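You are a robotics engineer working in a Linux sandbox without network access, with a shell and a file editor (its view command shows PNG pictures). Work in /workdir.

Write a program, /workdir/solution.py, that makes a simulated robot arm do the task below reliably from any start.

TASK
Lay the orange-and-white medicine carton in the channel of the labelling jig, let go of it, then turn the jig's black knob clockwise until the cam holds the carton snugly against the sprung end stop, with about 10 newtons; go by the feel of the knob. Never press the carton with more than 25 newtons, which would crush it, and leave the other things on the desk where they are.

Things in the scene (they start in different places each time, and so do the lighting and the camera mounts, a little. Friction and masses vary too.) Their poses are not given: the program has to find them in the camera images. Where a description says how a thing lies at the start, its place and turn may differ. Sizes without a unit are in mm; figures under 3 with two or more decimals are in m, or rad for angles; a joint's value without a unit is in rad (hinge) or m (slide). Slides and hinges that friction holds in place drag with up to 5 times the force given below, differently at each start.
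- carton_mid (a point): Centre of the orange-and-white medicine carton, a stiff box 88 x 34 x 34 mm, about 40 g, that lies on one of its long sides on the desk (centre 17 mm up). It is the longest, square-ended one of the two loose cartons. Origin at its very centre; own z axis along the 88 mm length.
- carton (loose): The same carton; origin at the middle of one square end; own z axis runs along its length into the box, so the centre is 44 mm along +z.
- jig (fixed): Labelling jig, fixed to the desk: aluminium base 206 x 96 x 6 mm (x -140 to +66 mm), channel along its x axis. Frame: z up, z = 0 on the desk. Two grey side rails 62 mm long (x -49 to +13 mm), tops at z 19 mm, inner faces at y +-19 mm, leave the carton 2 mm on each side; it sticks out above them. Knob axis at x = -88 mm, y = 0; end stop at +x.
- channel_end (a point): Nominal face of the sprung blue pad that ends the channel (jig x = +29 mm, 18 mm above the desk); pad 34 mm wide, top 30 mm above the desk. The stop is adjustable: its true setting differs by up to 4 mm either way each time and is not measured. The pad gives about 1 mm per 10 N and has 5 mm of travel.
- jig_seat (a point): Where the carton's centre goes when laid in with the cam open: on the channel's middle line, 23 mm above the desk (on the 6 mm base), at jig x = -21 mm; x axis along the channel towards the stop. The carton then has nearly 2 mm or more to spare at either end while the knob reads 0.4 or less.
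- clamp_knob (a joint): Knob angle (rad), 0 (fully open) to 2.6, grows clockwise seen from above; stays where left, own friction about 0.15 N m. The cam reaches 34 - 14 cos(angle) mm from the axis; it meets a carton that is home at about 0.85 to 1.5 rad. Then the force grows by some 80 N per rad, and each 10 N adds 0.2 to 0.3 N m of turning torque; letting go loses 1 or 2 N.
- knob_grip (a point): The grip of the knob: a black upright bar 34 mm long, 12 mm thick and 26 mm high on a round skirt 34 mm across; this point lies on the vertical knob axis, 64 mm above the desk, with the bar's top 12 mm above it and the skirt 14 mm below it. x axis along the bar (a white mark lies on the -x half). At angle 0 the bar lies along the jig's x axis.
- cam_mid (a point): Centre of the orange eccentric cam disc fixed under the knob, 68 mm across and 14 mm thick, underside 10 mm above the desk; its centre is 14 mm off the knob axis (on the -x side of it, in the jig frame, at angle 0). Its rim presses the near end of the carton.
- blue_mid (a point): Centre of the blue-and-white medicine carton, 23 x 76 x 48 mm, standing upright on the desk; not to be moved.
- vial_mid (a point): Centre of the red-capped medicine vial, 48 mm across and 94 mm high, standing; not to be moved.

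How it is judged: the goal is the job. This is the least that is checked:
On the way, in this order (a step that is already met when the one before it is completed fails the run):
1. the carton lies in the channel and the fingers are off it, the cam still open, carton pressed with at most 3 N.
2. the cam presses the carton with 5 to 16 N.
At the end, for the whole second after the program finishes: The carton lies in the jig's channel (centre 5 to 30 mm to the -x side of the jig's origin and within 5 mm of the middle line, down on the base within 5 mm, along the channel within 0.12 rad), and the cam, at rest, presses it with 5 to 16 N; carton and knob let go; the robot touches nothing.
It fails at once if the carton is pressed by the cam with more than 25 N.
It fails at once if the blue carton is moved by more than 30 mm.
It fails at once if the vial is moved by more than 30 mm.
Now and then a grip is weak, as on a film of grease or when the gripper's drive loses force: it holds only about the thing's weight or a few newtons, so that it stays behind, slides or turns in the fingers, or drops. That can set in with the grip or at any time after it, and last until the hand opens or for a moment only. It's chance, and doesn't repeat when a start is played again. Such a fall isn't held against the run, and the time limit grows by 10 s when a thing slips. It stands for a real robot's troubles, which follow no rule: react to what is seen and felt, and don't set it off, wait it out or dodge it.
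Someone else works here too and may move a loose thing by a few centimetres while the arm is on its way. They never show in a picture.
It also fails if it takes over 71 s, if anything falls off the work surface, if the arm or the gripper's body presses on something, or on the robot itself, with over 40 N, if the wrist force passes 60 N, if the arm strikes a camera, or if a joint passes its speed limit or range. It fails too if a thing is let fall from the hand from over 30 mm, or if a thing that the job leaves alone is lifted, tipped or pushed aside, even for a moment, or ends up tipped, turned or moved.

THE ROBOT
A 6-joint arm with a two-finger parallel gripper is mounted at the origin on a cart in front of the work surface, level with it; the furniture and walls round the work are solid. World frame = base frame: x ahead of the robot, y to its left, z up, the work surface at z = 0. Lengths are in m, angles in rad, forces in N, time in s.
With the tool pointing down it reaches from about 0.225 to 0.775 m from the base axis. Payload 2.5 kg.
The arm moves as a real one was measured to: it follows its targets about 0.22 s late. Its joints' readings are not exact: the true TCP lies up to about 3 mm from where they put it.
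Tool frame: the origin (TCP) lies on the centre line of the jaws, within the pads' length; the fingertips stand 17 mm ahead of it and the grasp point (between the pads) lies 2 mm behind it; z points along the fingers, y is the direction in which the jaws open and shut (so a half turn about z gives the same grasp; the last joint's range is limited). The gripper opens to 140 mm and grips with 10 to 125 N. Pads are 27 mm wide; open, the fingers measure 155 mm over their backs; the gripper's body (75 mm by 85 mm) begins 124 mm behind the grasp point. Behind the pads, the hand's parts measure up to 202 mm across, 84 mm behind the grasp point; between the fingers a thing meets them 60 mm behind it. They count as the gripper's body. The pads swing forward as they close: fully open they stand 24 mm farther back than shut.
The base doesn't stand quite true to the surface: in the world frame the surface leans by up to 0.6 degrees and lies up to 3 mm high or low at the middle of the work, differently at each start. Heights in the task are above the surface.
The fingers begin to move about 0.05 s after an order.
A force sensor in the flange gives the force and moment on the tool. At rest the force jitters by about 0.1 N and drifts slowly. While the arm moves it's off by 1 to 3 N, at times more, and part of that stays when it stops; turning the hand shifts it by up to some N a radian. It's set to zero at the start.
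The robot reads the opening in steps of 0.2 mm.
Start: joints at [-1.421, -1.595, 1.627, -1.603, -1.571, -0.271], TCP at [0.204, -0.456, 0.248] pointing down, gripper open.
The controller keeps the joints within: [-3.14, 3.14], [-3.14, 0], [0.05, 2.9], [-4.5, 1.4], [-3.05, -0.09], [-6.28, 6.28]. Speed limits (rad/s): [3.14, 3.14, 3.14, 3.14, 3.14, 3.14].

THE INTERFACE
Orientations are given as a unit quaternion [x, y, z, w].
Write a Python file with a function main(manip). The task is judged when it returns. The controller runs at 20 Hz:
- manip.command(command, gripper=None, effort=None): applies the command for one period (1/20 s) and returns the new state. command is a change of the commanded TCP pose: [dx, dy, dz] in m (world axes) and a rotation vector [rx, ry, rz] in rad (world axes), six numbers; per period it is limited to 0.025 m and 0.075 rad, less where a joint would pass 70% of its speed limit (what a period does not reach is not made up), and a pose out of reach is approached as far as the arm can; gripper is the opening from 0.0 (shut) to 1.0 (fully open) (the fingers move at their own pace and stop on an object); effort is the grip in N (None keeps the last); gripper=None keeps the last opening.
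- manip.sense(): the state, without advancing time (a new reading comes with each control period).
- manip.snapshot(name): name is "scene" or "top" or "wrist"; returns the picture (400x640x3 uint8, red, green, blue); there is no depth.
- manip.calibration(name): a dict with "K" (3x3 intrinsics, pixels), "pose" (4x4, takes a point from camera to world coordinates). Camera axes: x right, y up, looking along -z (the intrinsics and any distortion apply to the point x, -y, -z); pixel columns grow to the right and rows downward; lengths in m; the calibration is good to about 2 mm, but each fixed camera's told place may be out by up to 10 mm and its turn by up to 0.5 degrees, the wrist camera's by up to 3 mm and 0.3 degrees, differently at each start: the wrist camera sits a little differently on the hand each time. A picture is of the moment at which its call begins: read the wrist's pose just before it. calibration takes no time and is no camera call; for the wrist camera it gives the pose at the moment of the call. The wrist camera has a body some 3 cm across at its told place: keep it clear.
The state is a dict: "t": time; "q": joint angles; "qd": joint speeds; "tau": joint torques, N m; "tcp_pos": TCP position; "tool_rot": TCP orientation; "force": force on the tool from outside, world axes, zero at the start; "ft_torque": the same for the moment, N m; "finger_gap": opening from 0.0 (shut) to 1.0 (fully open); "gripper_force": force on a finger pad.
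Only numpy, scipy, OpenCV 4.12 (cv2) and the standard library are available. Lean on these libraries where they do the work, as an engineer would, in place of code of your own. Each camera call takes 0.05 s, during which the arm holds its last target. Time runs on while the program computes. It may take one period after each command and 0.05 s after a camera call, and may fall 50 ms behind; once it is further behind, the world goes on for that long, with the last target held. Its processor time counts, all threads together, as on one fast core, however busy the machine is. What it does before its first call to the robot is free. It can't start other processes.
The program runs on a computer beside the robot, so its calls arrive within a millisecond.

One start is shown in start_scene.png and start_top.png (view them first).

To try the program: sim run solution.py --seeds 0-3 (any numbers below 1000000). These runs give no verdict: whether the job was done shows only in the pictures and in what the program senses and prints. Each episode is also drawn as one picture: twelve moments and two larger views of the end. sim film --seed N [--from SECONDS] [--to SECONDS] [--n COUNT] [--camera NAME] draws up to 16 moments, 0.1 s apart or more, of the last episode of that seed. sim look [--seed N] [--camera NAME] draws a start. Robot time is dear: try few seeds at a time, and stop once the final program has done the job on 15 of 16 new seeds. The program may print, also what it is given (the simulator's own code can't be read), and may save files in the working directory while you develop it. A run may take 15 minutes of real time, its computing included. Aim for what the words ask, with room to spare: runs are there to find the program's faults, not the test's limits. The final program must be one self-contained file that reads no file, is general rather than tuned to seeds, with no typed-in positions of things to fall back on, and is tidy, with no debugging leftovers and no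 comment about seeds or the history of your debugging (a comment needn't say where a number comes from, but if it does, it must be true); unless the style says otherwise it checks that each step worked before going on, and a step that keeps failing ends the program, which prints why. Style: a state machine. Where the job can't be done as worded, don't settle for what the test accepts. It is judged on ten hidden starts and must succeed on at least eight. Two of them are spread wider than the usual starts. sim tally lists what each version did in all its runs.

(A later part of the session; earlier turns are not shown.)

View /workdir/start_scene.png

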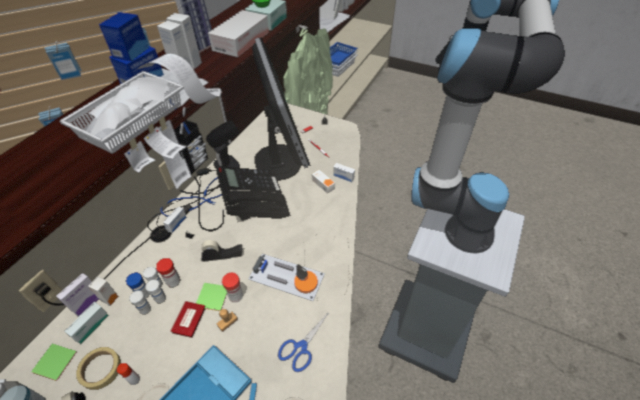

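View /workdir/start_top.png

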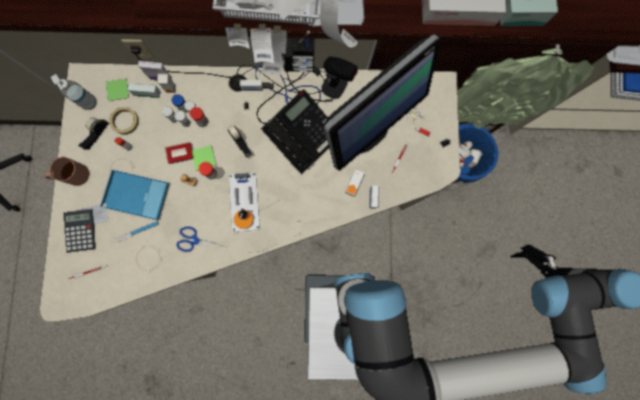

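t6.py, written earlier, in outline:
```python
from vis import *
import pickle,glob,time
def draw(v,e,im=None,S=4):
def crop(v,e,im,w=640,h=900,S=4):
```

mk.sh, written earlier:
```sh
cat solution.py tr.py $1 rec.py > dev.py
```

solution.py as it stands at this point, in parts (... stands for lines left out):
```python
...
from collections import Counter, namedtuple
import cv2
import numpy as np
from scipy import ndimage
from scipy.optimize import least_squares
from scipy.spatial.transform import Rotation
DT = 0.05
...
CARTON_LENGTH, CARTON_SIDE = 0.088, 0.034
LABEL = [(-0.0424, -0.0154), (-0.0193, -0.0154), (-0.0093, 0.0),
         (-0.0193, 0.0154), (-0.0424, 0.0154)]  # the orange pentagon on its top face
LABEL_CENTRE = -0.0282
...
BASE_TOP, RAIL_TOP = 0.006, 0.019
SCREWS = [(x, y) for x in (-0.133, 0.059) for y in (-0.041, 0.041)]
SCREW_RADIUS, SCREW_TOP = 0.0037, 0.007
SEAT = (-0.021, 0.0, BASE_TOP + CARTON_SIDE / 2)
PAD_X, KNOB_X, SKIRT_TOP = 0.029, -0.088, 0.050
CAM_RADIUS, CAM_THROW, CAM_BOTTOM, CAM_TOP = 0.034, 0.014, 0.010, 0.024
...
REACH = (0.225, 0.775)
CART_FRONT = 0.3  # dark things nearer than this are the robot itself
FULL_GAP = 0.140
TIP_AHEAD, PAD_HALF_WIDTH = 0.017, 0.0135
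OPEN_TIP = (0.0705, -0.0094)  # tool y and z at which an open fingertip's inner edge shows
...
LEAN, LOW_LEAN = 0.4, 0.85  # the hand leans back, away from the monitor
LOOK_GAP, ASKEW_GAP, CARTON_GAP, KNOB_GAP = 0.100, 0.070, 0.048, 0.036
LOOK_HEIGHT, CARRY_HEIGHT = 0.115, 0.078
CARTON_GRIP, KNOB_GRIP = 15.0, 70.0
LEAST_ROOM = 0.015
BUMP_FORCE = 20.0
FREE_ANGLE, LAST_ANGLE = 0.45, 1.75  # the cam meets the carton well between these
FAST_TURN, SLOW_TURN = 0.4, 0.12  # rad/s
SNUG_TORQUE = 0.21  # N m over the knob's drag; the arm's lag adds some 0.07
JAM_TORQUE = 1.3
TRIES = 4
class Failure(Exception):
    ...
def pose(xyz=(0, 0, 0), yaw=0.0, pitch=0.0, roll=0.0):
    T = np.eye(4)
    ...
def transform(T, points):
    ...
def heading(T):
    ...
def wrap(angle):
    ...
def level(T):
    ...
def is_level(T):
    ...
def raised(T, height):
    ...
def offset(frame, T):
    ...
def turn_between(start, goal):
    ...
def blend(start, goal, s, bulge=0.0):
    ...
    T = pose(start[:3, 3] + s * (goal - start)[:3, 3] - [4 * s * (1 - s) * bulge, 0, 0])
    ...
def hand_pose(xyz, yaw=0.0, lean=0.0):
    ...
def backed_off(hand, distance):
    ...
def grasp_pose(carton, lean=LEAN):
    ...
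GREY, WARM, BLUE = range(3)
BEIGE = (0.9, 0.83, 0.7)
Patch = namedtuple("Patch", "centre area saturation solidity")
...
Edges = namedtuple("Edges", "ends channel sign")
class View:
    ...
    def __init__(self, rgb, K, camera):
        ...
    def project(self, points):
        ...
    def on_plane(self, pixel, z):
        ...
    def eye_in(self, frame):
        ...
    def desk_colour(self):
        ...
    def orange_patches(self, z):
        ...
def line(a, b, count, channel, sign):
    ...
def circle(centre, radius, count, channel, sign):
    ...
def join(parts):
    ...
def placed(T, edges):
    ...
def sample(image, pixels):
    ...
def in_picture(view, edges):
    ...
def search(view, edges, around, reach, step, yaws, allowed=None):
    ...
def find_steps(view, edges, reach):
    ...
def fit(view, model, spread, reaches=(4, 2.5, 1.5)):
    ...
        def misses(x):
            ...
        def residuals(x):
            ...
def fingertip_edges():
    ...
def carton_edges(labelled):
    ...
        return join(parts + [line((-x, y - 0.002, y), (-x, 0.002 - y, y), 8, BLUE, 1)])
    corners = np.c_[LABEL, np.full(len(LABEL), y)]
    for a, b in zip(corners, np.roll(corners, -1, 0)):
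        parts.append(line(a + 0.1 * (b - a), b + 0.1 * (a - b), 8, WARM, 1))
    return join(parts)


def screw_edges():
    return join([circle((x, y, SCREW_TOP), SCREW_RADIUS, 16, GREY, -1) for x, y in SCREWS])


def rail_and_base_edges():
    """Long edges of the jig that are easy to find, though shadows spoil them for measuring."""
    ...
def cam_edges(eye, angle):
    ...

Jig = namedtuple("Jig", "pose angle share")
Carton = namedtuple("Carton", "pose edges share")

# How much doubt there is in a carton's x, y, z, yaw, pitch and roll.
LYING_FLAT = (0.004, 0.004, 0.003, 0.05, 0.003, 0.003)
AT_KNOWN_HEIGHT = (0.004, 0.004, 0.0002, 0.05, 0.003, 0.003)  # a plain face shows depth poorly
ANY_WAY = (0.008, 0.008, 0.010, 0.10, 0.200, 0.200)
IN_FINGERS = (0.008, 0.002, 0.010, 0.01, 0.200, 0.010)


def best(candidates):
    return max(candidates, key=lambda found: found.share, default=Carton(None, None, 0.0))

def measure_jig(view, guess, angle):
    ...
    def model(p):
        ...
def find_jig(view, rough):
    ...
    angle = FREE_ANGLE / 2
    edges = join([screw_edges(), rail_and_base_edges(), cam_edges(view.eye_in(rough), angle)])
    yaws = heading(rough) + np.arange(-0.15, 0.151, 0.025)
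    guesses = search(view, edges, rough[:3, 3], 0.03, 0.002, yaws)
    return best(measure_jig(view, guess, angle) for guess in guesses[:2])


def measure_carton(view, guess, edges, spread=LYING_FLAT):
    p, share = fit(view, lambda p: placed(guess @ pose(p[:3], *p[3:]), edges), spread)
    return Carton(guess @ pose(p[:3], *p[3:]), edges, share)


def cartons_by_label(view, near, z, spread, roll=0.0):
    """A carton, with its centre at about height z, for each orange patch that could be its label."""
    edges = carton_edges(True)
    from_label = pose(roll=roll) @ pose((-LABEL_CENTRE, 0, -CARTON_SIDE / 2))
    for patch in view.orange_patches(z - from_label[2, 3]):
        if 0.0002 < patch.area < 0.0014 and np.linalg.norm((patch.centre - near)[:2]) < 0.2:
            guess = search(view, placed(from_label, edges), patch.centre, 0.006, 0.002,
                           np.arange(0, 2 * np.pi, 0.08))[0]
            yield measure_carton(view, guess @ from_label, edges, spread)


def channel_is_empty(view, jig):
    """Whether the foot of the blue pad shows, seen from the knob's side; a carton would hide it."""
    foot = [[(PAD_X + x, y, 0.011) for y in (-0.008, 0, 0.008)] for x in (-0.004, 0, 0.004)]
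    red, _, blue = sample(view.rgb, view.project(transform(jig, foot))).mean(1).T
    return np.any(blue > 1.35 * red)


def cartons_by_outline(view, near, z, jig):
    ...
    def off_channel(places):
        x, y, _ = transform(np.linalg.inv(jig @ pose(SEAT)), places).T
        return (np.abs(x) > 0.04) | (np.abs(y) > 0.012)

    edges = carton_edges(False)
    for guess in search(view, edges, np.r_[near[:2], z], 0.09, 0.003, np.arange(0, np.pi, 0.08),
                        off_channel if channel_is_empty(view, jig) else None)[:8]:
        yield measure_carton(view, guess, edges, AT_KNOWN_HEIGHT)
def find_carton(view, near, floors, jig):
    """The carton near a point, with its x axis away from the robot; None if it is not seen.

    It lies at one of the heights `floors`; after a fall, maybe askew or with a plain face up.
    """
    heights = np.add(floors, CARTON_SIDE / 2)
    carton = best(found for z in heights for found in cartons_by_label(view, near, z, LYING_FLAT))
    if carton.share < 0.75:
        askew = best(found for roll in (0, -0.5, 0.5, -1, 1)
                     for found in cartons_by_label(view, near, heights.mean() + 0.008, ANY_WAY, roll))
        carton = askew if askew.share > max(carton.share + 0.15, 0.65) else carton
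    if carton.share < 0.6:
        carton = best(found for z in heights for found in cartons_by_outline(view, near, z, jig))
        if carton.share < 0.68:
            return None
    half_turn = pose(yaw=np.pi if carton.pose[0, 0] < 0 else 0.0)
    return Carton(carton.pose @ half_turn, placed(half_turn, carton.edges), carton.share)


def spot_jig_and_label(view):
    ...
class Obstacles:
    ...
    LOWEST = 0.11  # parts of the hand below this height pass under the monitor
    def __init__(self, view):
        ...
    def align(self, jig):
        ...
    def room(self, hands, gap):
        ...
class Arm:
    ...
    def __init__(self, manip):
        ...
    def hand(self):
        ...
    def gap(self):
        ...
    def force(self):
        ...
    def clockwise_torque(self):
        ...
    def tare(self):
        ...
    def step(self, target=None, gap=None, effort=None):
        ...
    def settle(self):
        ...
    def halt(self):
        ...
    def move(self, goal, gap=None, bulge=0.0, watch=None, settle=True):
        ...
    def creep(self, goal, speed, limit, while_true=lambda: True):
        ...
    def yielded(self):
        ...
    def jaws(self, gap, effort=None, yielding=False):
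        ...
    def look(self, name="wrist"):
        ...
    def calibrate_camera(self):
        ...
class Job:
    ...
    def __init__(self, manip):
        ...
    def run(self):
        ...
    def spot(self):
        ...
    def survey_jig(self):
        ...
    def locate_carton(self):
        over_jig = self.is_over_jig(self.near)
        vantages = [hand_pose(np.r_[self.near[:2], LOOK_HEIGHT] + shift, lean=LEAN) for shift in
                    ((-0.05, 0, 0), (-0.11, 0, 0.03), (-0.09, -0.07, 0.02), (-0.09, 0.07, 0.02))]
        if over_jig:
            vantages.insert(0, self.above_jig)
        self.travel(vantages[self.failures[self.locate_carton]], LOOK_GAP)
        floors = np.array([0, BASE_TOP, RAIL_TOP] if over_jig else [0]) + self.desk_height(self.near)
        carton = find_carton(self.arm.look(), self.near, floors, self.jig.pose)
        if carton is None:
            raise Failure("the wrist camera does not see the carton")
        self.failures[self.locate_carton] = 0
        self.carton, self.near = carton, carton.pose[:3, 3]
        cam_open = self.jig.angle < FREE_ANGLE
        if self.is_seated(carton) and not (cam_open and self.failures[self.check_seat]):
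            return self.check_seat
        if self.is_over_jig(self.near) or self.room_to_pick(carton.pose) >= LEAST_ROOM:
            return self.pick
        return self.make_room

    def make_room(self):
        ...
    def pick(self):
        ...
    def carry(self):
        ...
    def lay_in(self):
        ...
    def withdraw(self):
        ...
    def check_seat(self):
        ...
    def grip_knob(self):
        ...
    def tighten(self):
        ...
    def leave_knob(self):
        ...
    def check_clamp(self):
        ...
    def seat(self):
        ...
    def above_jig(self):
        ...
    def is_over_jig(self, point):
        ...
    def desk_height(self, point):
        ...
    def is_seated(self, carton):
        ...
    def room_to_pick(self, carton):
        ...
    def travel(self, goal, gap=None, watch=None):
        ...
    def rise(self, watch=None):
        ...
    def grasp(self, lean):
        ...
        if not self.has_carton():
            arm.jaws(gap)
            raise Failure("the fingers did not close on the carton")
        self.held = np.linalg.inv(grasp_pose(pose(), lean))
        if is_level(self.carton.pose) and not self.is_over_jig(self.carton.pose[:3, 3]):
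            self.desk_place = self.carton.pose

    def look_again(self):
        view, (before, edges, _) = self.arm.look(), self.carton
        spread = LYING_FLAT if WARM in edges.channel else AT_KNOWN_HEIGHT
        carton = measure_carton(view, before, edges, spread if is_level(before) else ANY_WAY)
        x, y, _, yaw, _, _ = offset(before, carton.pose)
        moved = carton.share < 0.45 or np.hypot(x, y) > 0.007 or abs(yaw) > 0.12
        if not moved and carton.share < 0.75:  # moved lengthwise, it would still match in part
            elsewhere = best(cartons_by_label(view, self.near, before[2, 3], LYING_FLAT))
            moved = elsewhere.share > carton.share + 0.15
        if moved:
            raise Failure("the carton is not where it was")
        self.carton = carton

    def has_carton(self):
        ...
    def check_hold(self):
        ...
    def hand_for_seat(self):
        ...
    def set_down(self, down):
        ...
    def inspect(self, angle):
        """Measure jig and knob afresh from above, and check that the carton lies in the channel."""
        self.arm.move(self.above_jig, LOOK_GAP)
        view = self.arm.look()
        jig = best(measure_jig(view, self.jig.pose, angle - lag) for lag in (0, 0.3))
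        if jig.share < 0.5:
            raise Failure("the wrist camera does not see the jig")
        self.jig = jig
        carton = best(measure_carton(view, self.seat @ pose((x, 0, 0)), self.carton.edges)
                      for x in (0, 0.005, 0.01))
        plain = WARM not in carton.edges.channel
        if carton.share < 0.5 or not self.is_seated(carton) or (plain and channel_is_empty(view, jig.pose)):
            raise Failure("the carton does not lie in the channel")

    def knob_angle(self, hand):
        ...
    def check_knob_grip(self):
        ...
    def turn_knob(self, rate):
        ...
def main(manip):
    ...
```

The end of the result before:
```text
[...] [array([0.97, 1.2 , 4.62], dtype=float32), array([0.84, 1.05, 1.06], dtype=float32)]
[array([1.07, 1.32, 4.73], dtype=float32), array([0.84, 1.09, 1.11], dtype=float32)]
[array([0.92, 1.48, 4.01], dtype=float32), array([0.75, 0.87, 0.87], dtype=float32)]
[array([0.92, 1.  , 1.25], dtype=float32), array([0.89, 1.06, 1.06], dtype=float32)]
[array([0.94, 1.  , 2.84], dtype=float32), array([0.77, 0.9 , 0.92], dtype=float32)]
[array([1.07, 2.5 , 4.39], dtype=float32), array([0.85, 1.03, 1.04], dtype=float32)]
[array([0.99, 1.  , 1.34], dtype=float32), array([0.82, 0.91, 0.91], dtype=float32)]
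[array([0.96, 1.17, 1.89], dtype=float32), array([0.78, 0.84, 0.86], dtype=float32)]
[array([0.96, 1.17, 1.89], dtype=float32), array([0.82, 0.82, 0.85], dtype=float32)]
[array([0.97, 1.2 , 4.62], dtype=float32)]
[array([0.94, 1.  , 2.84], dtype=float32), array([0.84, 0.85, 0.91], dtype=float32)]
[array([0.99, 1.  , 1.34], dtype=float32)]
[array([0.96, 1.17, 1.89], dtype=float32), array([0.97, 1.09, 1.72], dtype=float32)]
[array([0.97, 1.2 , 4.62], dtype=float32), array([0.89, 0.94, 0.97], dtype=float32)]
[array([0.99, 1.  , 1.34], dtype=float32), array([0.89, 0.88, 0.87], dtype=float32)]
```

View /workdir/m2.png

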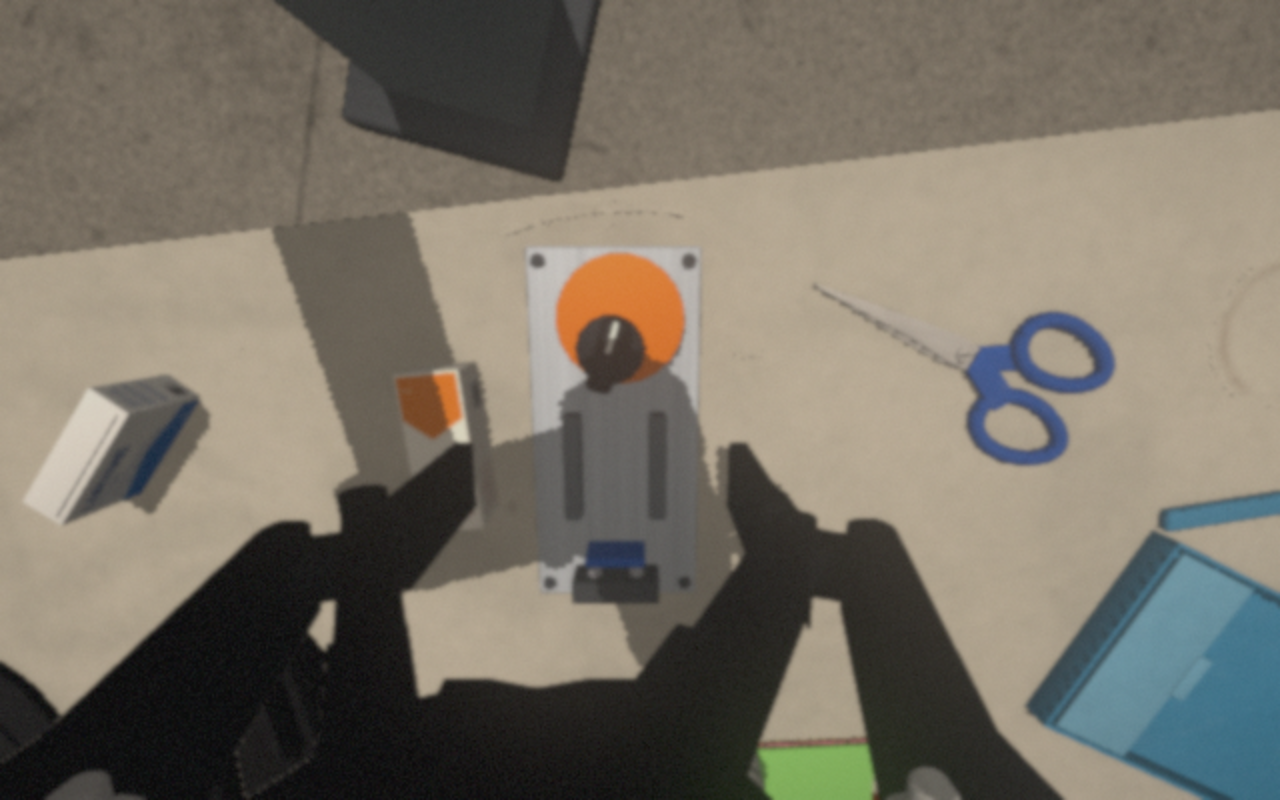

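```bash
cd /workdir; python3 - <<'E'
s=open('solution.py').read()
def rep(a,b):
    global s
    assert s.count(a)==1,(s.count(a),a)
    s=s.replace(a,b)
rep("y, 0.011) for","y, 0.013) for");rep("1.35 * red","1.3 * red")
rep('''        carton = find_carton(self.arm.look(), self.near, floors, self.jig.pose)
        if carton is None:
''','''        view = self.arm.look()
        carton = find_carton(view, self.near, floors, self.jig.pose)
        if carton is None:
            glimpse = best(cartons_by_label(view, self.near, floors[0] + CARTON_SIDE / 2, LYING_FLAT))
            if glimpse.share > 0.3:
                self.near = glimpse.pose[:3, 3]
''')
rep('''        if over_jig:
            vantages.insert(0, self.above_jig)
        self.travel(vantages[self.failures[self.locate_carton]], LOOK_GAP)
''','''        tried = self.failures[self.locate_carton]
        if over_jig:
            vantages.insert(0, self.above_jig)
        self.travel(vantages[tried], LOOK_GAP)
''')
rep('''        tried = self.failures[self.locate_carton]
''','');rep("vantages[tried]","vantages[self.failures[self.locate_carton]]")
open('solution.py','w').write(s)
E
for c in "0.16 1 14" "0.2 0 3"; do set -- $c; (cat x3.py; echo "DIST=$1;KNOB=$2") > x3b.py; sh mk.sh x3b.py; sim run dev.py --seeds $3; done
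```

```text
seed 14: ran (32.07 s, 1.42 s of it while the program computed)
  peaks (forces smoothed over 0.04 s; joint_speed as a share of its limit): {'wrist_N': 3.38, 'joint_speed': 0.66}
  printed:
    4.3 jig [ 0.4275  0.3723 -0.0001] 0.26 a 0.28 sh 0.89 cam [ 2.4 -1.9 -1.7]
    6.8 carton [ 0.5558 -0.0481  0.0189] 0.37 sh 0.93 n 76 room 0.058 pick
    10.9 grasped [ 0.5541 -0.0486  0.0212] sh 0.80 gap 0.0332
    INJECT drop 12.9333
    13.2 s, carry: the carton slipped out of the fingers
    15.6 seat [ -3.58 -27.05   9.05   0.06  -0.35   0.61] sh 0.68 jig a 0.276 sh 0.89
    15.6 carton [0.4107 0.3398 0.032 ] 0.32 sh 0.68 n 76 room 0.133 pick
    17.5 s, pick: the carton is not where it was
    20.1 seat [ -3.63 -26.88  10.19   0.05  -0.36   0.61] sh 0.67 jig a 0.276 sh 0.89
    20.1 carton [0.4106 0.34   0.0331] 0.31 sh 0.67 n 76 room 0.129 pick
    21.9 s, pick: the carton is not where it was
    24.5 seat [ -3.69 -26.81   9.66   0.05  -0.34   0.62] sh 0.66 jig a 0.276 sh 0.89
    24.5 carton [0.4105 0.34   0.0326] 0.31 sh 0.66 n 76 room 0.133 pick
    26.3 s, pick: the carton is not where it was
    28.9 seat [ -3.09 -27.56   5.6    0.05  -0.33   0.61] sh 0.68 jig a 0.276 sh 0.89
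    28.9 carton [0.4113 0.3395 0.0285] 0.31 sh 0.68 n 76 room 0.133 pick
    30.7 s, pick: the carton is not where it was
    Giving up: pick failed 4 times, lastly because the carton is not where it was.
    d/r_1799218924700.pk
seed 14 drawn, picture: /workdir/pics/film_29_14.png
1 run
seed 3: ran (55.55 s, 4.8 s of it while the program computed)
  peaks (forces smoothed over 0.04 s; joint_speed as a share of its limit): {'wrist_N': 6.92, 'joint_speed': 0.63}; upsets: ['carton was moved 25 mm at 1.7 s']
  printed:
    4.2 jig [ 0.5172  0.3092 -0.0009] 0.07 a 0.32 sh 0.85 cam [ 1.5 -1.4 -0.6]
    6.5 carton [0.494  0.0012 0.0155] -0.21 sh 1.00 n 76 room 0.039 pick
    10.5 grasped [0.4946 0.001  0.0151] sh 0.84 gap 0.0332
    INJECT drop 11.8917
    12.2 s, carry: the carton slipped out of the fingers
    14.5 s, locate_carton: the wrist camera does not see the carton
    16.3 carton [0.4728 0.2406 0.0158] 0.02 sh 0.70 n 44 room 0.060 pick
    20.8 grasped [0.4744 0.2403 0.0154] sh 0.59 gap 0.0332
    21.2 s, pick: the carton slipped out of the fingers
    24.3 s, locate_carton: the wrist camera does not see the carton
    27.7 carton [0.4727 0.2401 0.0158] 0.04 sh 0.82 n 44 room 0.060 pick
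    33.0 grasped [0.4736 0.2401 0.0157] sh 0.61 gap 0.0332
    34.9 held [ 0.   -0.59  0.    0.    0.   -0.  ]
    36.1 held [ 0.   -0.17  0.    0.    0.   -0.  ]
    39.8 landed 0.3
    41.8 seat [-2.48  0.07  5.49 -0.01 -0.   -0.  ] sh 0.50 jig a 0.336 sh 0.95
    51.9 tight 1.068
    54.1 seat [ 3.01 -1.72  3.49 -0.   -0.    0.  ] sh 0.77 jig a 1.020 sh 0.95
    Done: the carton is clamped in the jig.
    d/r_1799218963919.pk
seed 3 drawn, picture: /workdir/pics/film_30_3.png
1 run
```

```bash
cd /workdir; python3 -c "
import cv2,numpy as np,pickle
I=[]
for f,ts in (('d/r_1799218924700.pk',(13.3,17,18,21.5,21.5)),('d/r_1799218963919.pk',(13,15,20.2,23,41))):
  L,P=pickle.load(open(f,'rb'));I.append([cv2.resize([p for p in P if p[3]['t']>t][0][1][40:360,160:460,::-1],None,fx=1.28,fy=1.28,interpolation=2) for t in ts])
cv2.imwrite('m2.png',np.vstack([np.hstack(i) for i in I]))
print([(round(l['t'],2),round(l['finger_gap']*140,1),round(l['gripper_force'],1),round(l['tcp_pos'][2]*1000)) for l in L if 20.5<l['t']<21.4])"
```

View /workdir/m2.png

```text
[(20.54, 48.0, 0.0, 36), (20.59, 38.1, 0.0, 36), (20.64, 33.2, 16.1, 36), (20.69, 33.2, 16.2, 36), (20.74, 33.2, 16.2, 36), (20.79, 33.2, 16.2, 36), (20.84, 33.2, 16.1, 36), (20.89, 33.6, 6.6, 36), (20.94, 33.8, 2.9, 36), (20.99, 33.8, 2.5, 37), (21.04, 33.8, 2.3, 40), (21.09, 33.8, 2.0, 44), (21.14, 33.8, 1.1, 49), (21.19, 29.8, 0.0, 55), (21.24, 9.5, 0.0, 63), (21.29, 0.3, 0.0, 71), (21.34, 0.0, 0.0, 79), (21.39, 0.0, 0.0, 85)]
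```

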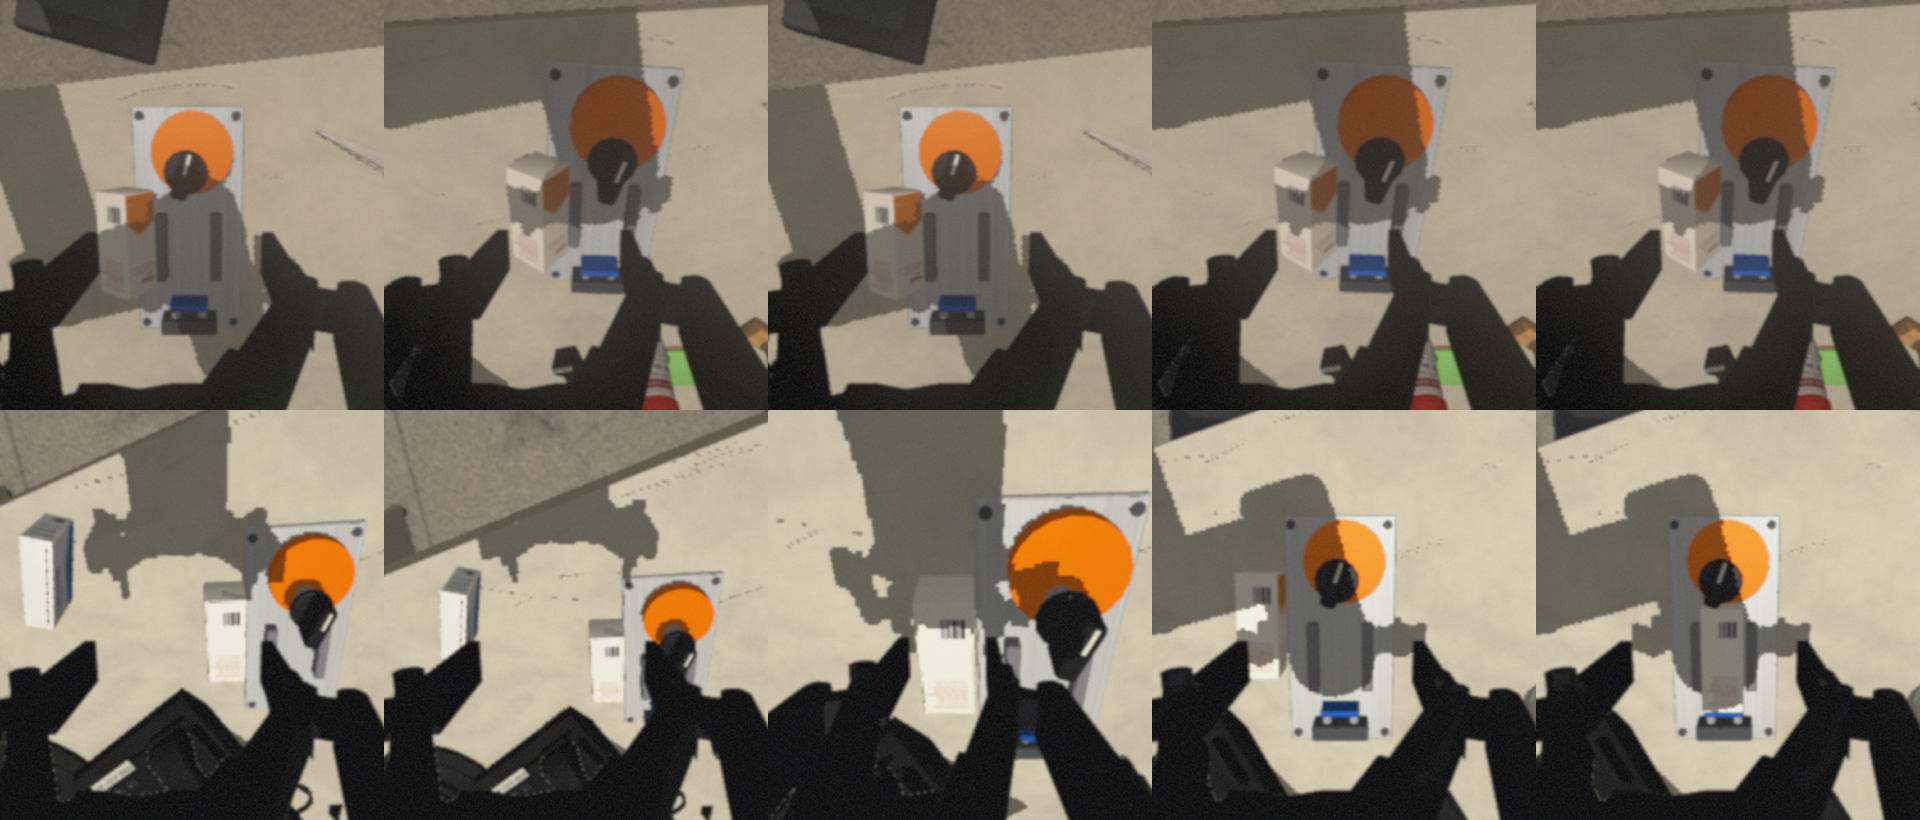

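```bash
cd /workdir; python3 - <<'E'
s=open('solution.py').read()
def rep(a,b):
    global s
    assert s.count(a)==1,(s.count(a),a)
    s=s.replace(a,b)
rep('''def screw_edges():''','''def side_face_edges(side):
    """Outer edges of the face on the carton's +y (1) or -y (-1) side, seen when it is tipped."""
    x, y = CARTON_LENGTH / 2 - 0.002, CARTON_SIDE / 2
    return join([line((x, side * y, -y), (-x, side * y, -y), 20, BLUE, side),
                 line((x + 0.002, side * y, y), (x + 0.002, side * y, -y), 8, BLUE, side)])


def screw_edges():''')
rep('''    edges = carton_edges(True)
    from_label''','''    edges = join([carton_edges(True), side_face_edges(np.sign(roll))]) if roll else carton_edges(True)
    from_label''')
rep("ANY_WAY = (0.008, 0.008, 0.010, 0.10, 0.200, 0.200)","ANY_WAY = (0.006, 0.006, 0.005, 0.10, 0.080, 0.150)")
rep("max(carton.share + 0.15, 0.65)","max(carton.share + 0.05, 0.6)")
rep('''    def look_again(self):
        view, (before, edges, _) = self.arm.look(), self.carton
        spread = LYING_FLAT if WARM in edges.channel else AT_KNOWN_HEIGHT
        carton = measure_carton(view, before, edges, spread if is_level(before) else ANY_WAY)
''','''    def look_again(self):
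        view, (before, edges, _) = self.arm.look(), self.carton
        carton = measure_carton(view, before, edges, None if is_level(before) else ANY_WAY)
''')
rep('''edges, spread=LYING_FLAT):
''','''edges, spread=None):
    spread = spread or (LYING_FLAT if is_labelled(edges) else AT_KNOWN_HEIGHT)
''')
rep('''def side_face_edges''','''def is_labelled(edges):
    return WARM in edges.channel


def side_face_edges''')
rep("guess, edges, AT_KNOWN_HEIGHT)","guess, edges)")
rep('''        plain = WARM not in carton.edges.channel
        if carton.share < 0.5 or not self.is_seated(carton) or (plain and channel_is_empty(view, jig.pose)):
''','''        if is_labelled(carton.edges):
            seen = carton.share >= 0.5
        else:
            seen = carton.share >= 0.35 and not channel_is_empty(view, jig.pose)
        if not (seen and self.is_seated(carton)):
''')
rep("if carton.share < 0.6:\n        carton = best(found for z","if carton.share <= 0.6:\n        carton = best(found for z")
open('solution.py','w').write(s)
E
cat > t12.py <<'E'
exec(open('t11.py').read().split("L,P=")[0])
from t6 import draw
import time
I=[]
for f,ts in(('d/r_1799218924700.pk',(13.3,17)),('d/r_1799218522727.pk',(12,15,20)),('d/r_1799218610664.pk',(12.3,15,34.5)),('d/r_1799218794687.pk',(13,)),('d/r_1799218844094.pk',(13,))):
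    L,P=pickle.load(open(f,'rb'))
    W=[p for p in P if p[0]=='wrist'];v=V(W[0],np.zeros(3));T=tool(W[0][3]);sh=-fit(v,lambda q:placed(T@pose(q),fingertip_edges()),[.004]*3,(7,3,1.5))[0]
    v=V(W[1],sh);T=tool(W[1][3]);J=find_jig(v,pose((*T[:2,3],0),heading(T)+np.pi)@pose((.015,0,0))).pose
    for t in ts:
        v=V([p for p in P if p[3]['t']>t][0],sh);t0=time.time();c=find_carton(v,J[:3,3],np.array([0,.006,.019])+J[2,3],J)
        print(f,t,None if c is None else (offset(J@pose(SEAT),c.pose),c.share),time.time()-t0)
        im=draw(v,placed(c.pose,c.edges)) if c else cv2.resize(v.rgb[...,::-1].astype(np.uint8),None,fx=4,fy=4)
        u=v.project(transform(J,SEAT))*4;I.append(cv2.getRectSubPix(im,(380,520),(float(u[0])-50,float(u[1]))))
cv2.imwrite('m2.png',np.vstack([np.hstack(I[:5]),np.hstack(I[5:])]))
E
python3 t12.py
```

View /workdir/m2.png

```text
d/r_1799218924700.pk 13.3 (array([-0.0067, -0.0517,  0.0047, -0.002 ,  0.024 , -1.0072]), np.float64(0.75)) 0.3973515033721924
d/r_1799218924700.pk 17 None 1.8319849967956543
d/r_1799218522727.pk 12 None 1.6443684101104736
d/r_1799218522727.pk 15 None 1.6326026916503906
d/r_1799218522727.pk 20 (array([ 0.0023,  0.0048,  0.0066, -0.0553, -0.0119, -0.9182]), np.float64(0.7019230769230769)) 0.370389461517334
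d/r_1799218610664.pk 12.3 (array([ 0.0102, -0.0023,  0.0055,  0.022 , -0.0147, -0.5373]), np.float64(0.7980769230769231)) 0.36618661880493164
d/r_1799218610664.pk 15 (array([ 0.004 , -0.0026,  0.0123,  0.0151,  0.0054, -0.5791]), np.float64(0.881578947368421)) 0.37578320503234863
d/r_1799218610664.pk 34.5 (array([ 0.0022,  0.0025,  0.0091, -0.0063,  0.0094, -1.1109]), np.float64(0.7211538461538461)) 0.3683960437774658
d/r_1799218794687.pk 13 (array([-0.0009, -0.0012,  0.0059, -0.031 , -0.0021, -0.4799]), np.float64(0.881578947368421)) 0.366879940032959
d/r_1799218844094.pk 13 (array([ 0.0093,  0.0116,  0.0071,  0.0026, -0.2811,  0.3623]), np.float64(0.7236842105263158)) 0.3796722888946533
```

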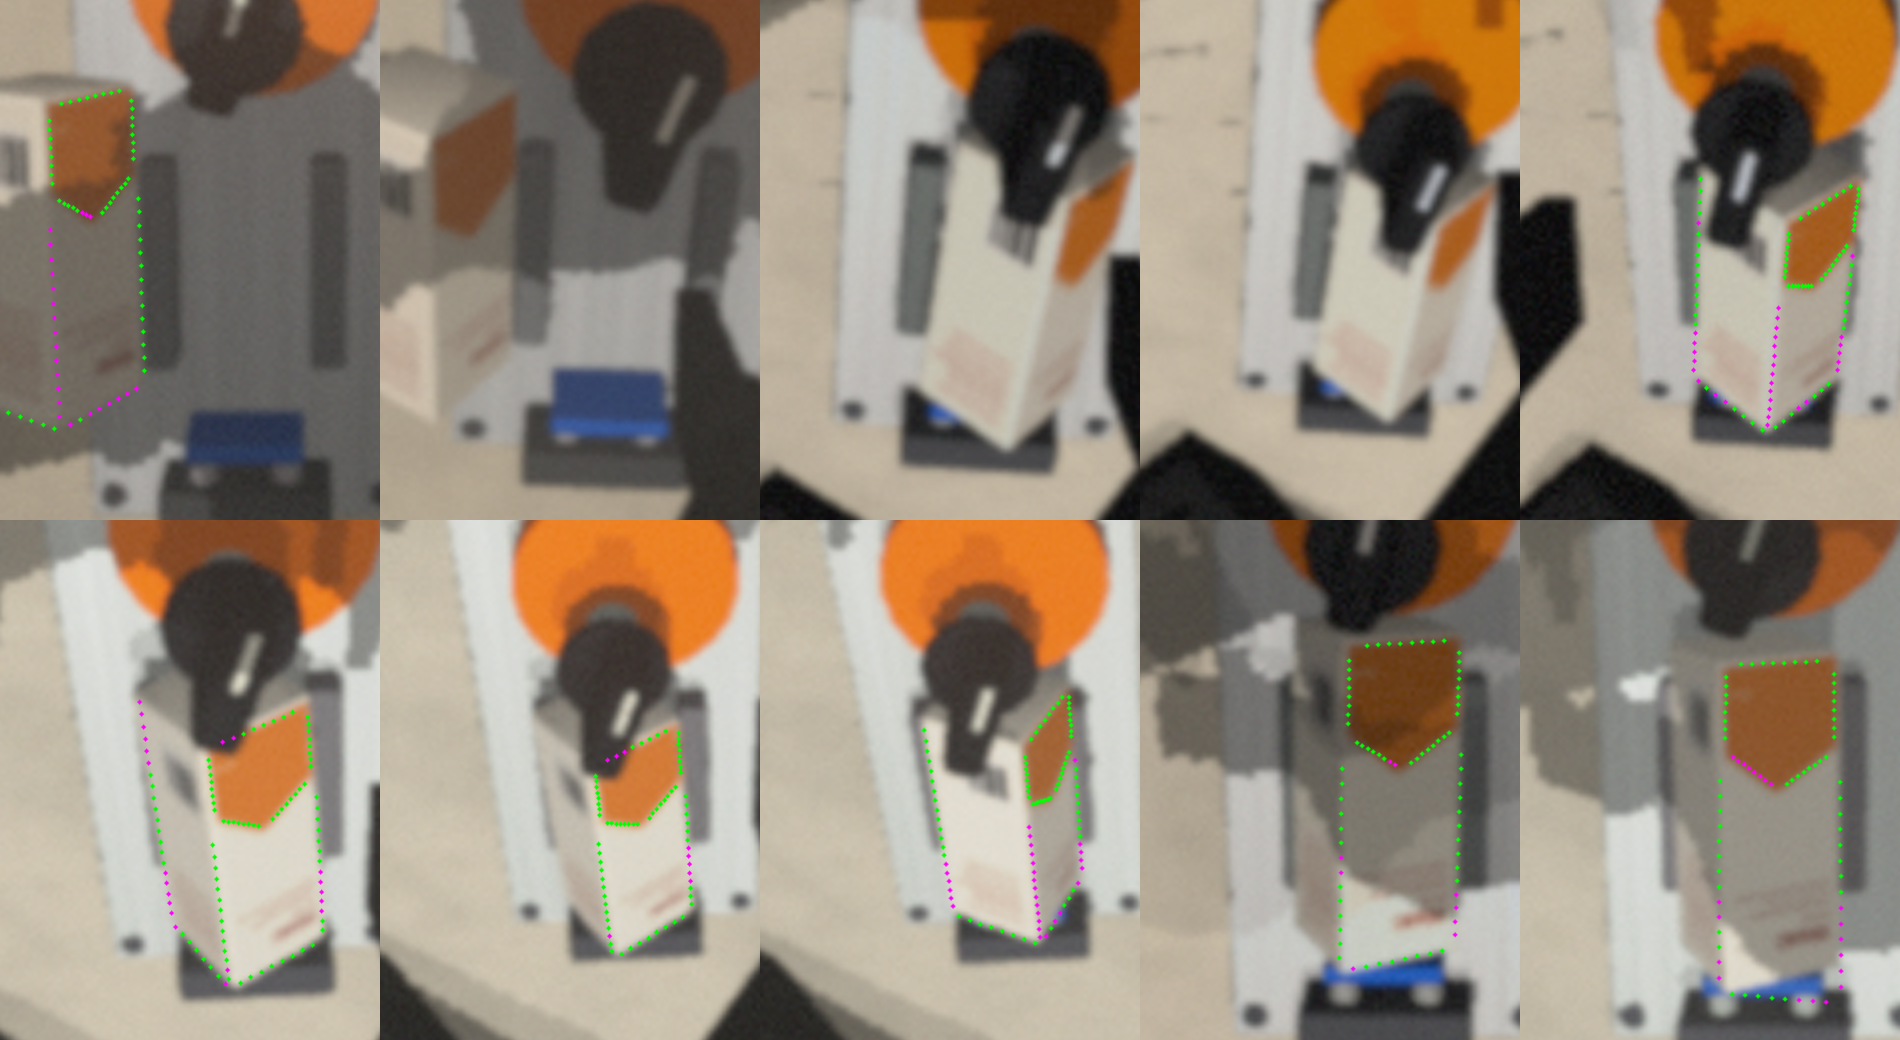

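```bash
cd /workdir; python3 - <<'E'
s=open('solution.py').read()
a='''            yield measure_carton(view, guess @ from_label, edges, spread)
'''
assert a in s
s=s.replace(a,'''            carton = measure_carton(view, guess @ from_label, edges, spread)
            if abs(offset(guess, carton.pose)[5] - roll) < 0.28:  # else it may be the mirror-image tilt
                yield carton
''')
open('solution.py','w').write(s)
E
python3 t12.py | cut -c22-; for c in "0.16 0 14" "0 1 15"; do set -- $c; (cat x3.py; echo "DIST=$1;KNOB=$2") > x3b.py; sh mk.sh x3b.py; sim run dev.py --seeds $3; done
```

```text
13.3 (array([-0.0067, -0.0517,  0.0047, -0.002 ,  0.024 , -1.0072]), np.float64(0.75)) 0.34637999534606934
17 None 2.0348684787750244
12 None 1.8602991104125977
15 None 1.6278738975524902
20 (array([ 0.0023,  0.0048,  0.0066, -0.0553, -0.0119, -0.9182]), np.float64(0.7019230769230769)) 0.3613283634185791
12.3 (array([ 0.0102, -0.0023,  0.0055,  0.022 , -0.0147, -0.5373]), np.float64(0.7980769230769231)) 0.33256006240844727
15 (array([ 0.0108, -0.0019,  0.0052,  0.0188, -0.0093, -0.5282]), np.float64(0.7307692307692307)) 0.3278844356536865
34.5 (array([ 0.0022,  0.0025,  0.0091, -0.0063,  0.0094, -1.1109]), np.float64(0.7211538461538461)) 0.35480165481567383
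13 (array([-0.0013, -0.0012,  0.0068, -0.0285,  0.0085, -0.4866]), np.float64(0.7788461538461539)) 0.3436558246612549
13 (array([ 0.0058, -0.0012,  0.013 , -0.0008, -0.1345, -0.479 ]), np.float64(0.6442307692307693)) 0.37683677673339844
seed 14: ran (48.87 s, 2.27 s of it while the program computed)
  peaks (forces smoothed over 0.04 s; joint_speed as a share of its limit): {'wrist_N': 8.31, 'joint_speed': 0.66}
  printed:
    4.3 jig [ 0.4275  0.3723 -0.0001] 0.26 a 0.28 sh 0.89 cam [ 2.4 -1.9 -1.7]
    6.9 carton [ 0.5557 -0.048   0.0191] 0.37 sh 0.95 n 76 room 0.058 pick
    10.9 grasped [ 0.554  -0.0488  0.0214] sh 0.78 gap 0.0330
    INJECT drop 12.9333
    13.2 s, carry: the carton slipped out of the fingers
    15.7 s, locate_carton: the wrist camera does not see the carton
    19.2 carton [0.4264 0.2758 0.0173] 0.22 sh 1.00 n 76 room 0.097 pick
    23.3 grasped [0.4254 0.2755 0.0183] sh 0.89 gap 0.0330
    25.2 held [-0.   -0.03  0.   -0.    0.   -0.  ]
    26.4 held [-0.   -0.08  0.   -0.    0.   -0.  ]
    30.0 landed 0.6
    32.0 seat [-0.48 -0.53  1.53 -0.    0.    0.  ] sh 0.84 jig a 0.279 sh 0.96
    44.9 tight 1.396
    47.5 seat [ 7.45 -1.69  3.19  0.   -0.    0.  ] sh 0.84 jig a 1.345 sh 0.96
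    Done: the carton is clamped in the jig.
    d/r_1799219051994.pk
seed 14 drawn, picture: /workdir/pics/film_31_14.png
1 run
seed 15: ran (46.85 s, 0.2 s of it while the program computed)
  peaks (forces smoothed over 0.04 s; joint_speed as a share of its limit): {'wrist_N': 9.42, 'joint_speed': 0.66}
  printed:
    4.4 jig [ 0.4401  0.3884 -0.0003] 0.2 a 0.24 sh 0.82 cam [ 1.2  1.5 -0.3]
    7.1 carton [ 0.5476 -0.0659  0.0155] 0.33 sh 1.00 n 76 room 0.069 pick
    11.1 grasped [ 0.5474 -0.066   0.0146] sh 0.87 gap 0.0332
    11.5 s, pick: the carton slipped out of the fingers
    14.6 carton [ 0.5467 -0.0663  0.0152] 0.33 sh 1.00 n 76 room 0.070 pick
    18.5 grasped [ 0.5465 -0.0665  0.0146] sh 0.89 gap 0.0332
    21.8 held [-0.    0.05  0.    0.    0.   -0.  ]
    22.9 held [-0.    0.07  0.    0.    0.   -0.  ]
    26.6 landed 0.5
    28.5 seat [-0.36 -0.66  1.63  0.01 -0.    0.  ] sh 0.91 jig a 0.265 sh 0.93
    INJECT weak 41.1917
    42.6 tight 1.520
    45.4 seat [ 9.41 -2.02  2.72  0.   -0.    0.  ] sh 0.88 jig a 1.454 sh 0.96
    Done: the carton is clamped in the jig.
    d/r_1799219085704.pk
seed 15 drawn, picture: /workdir/pics/film_32_15.png
1 run
```

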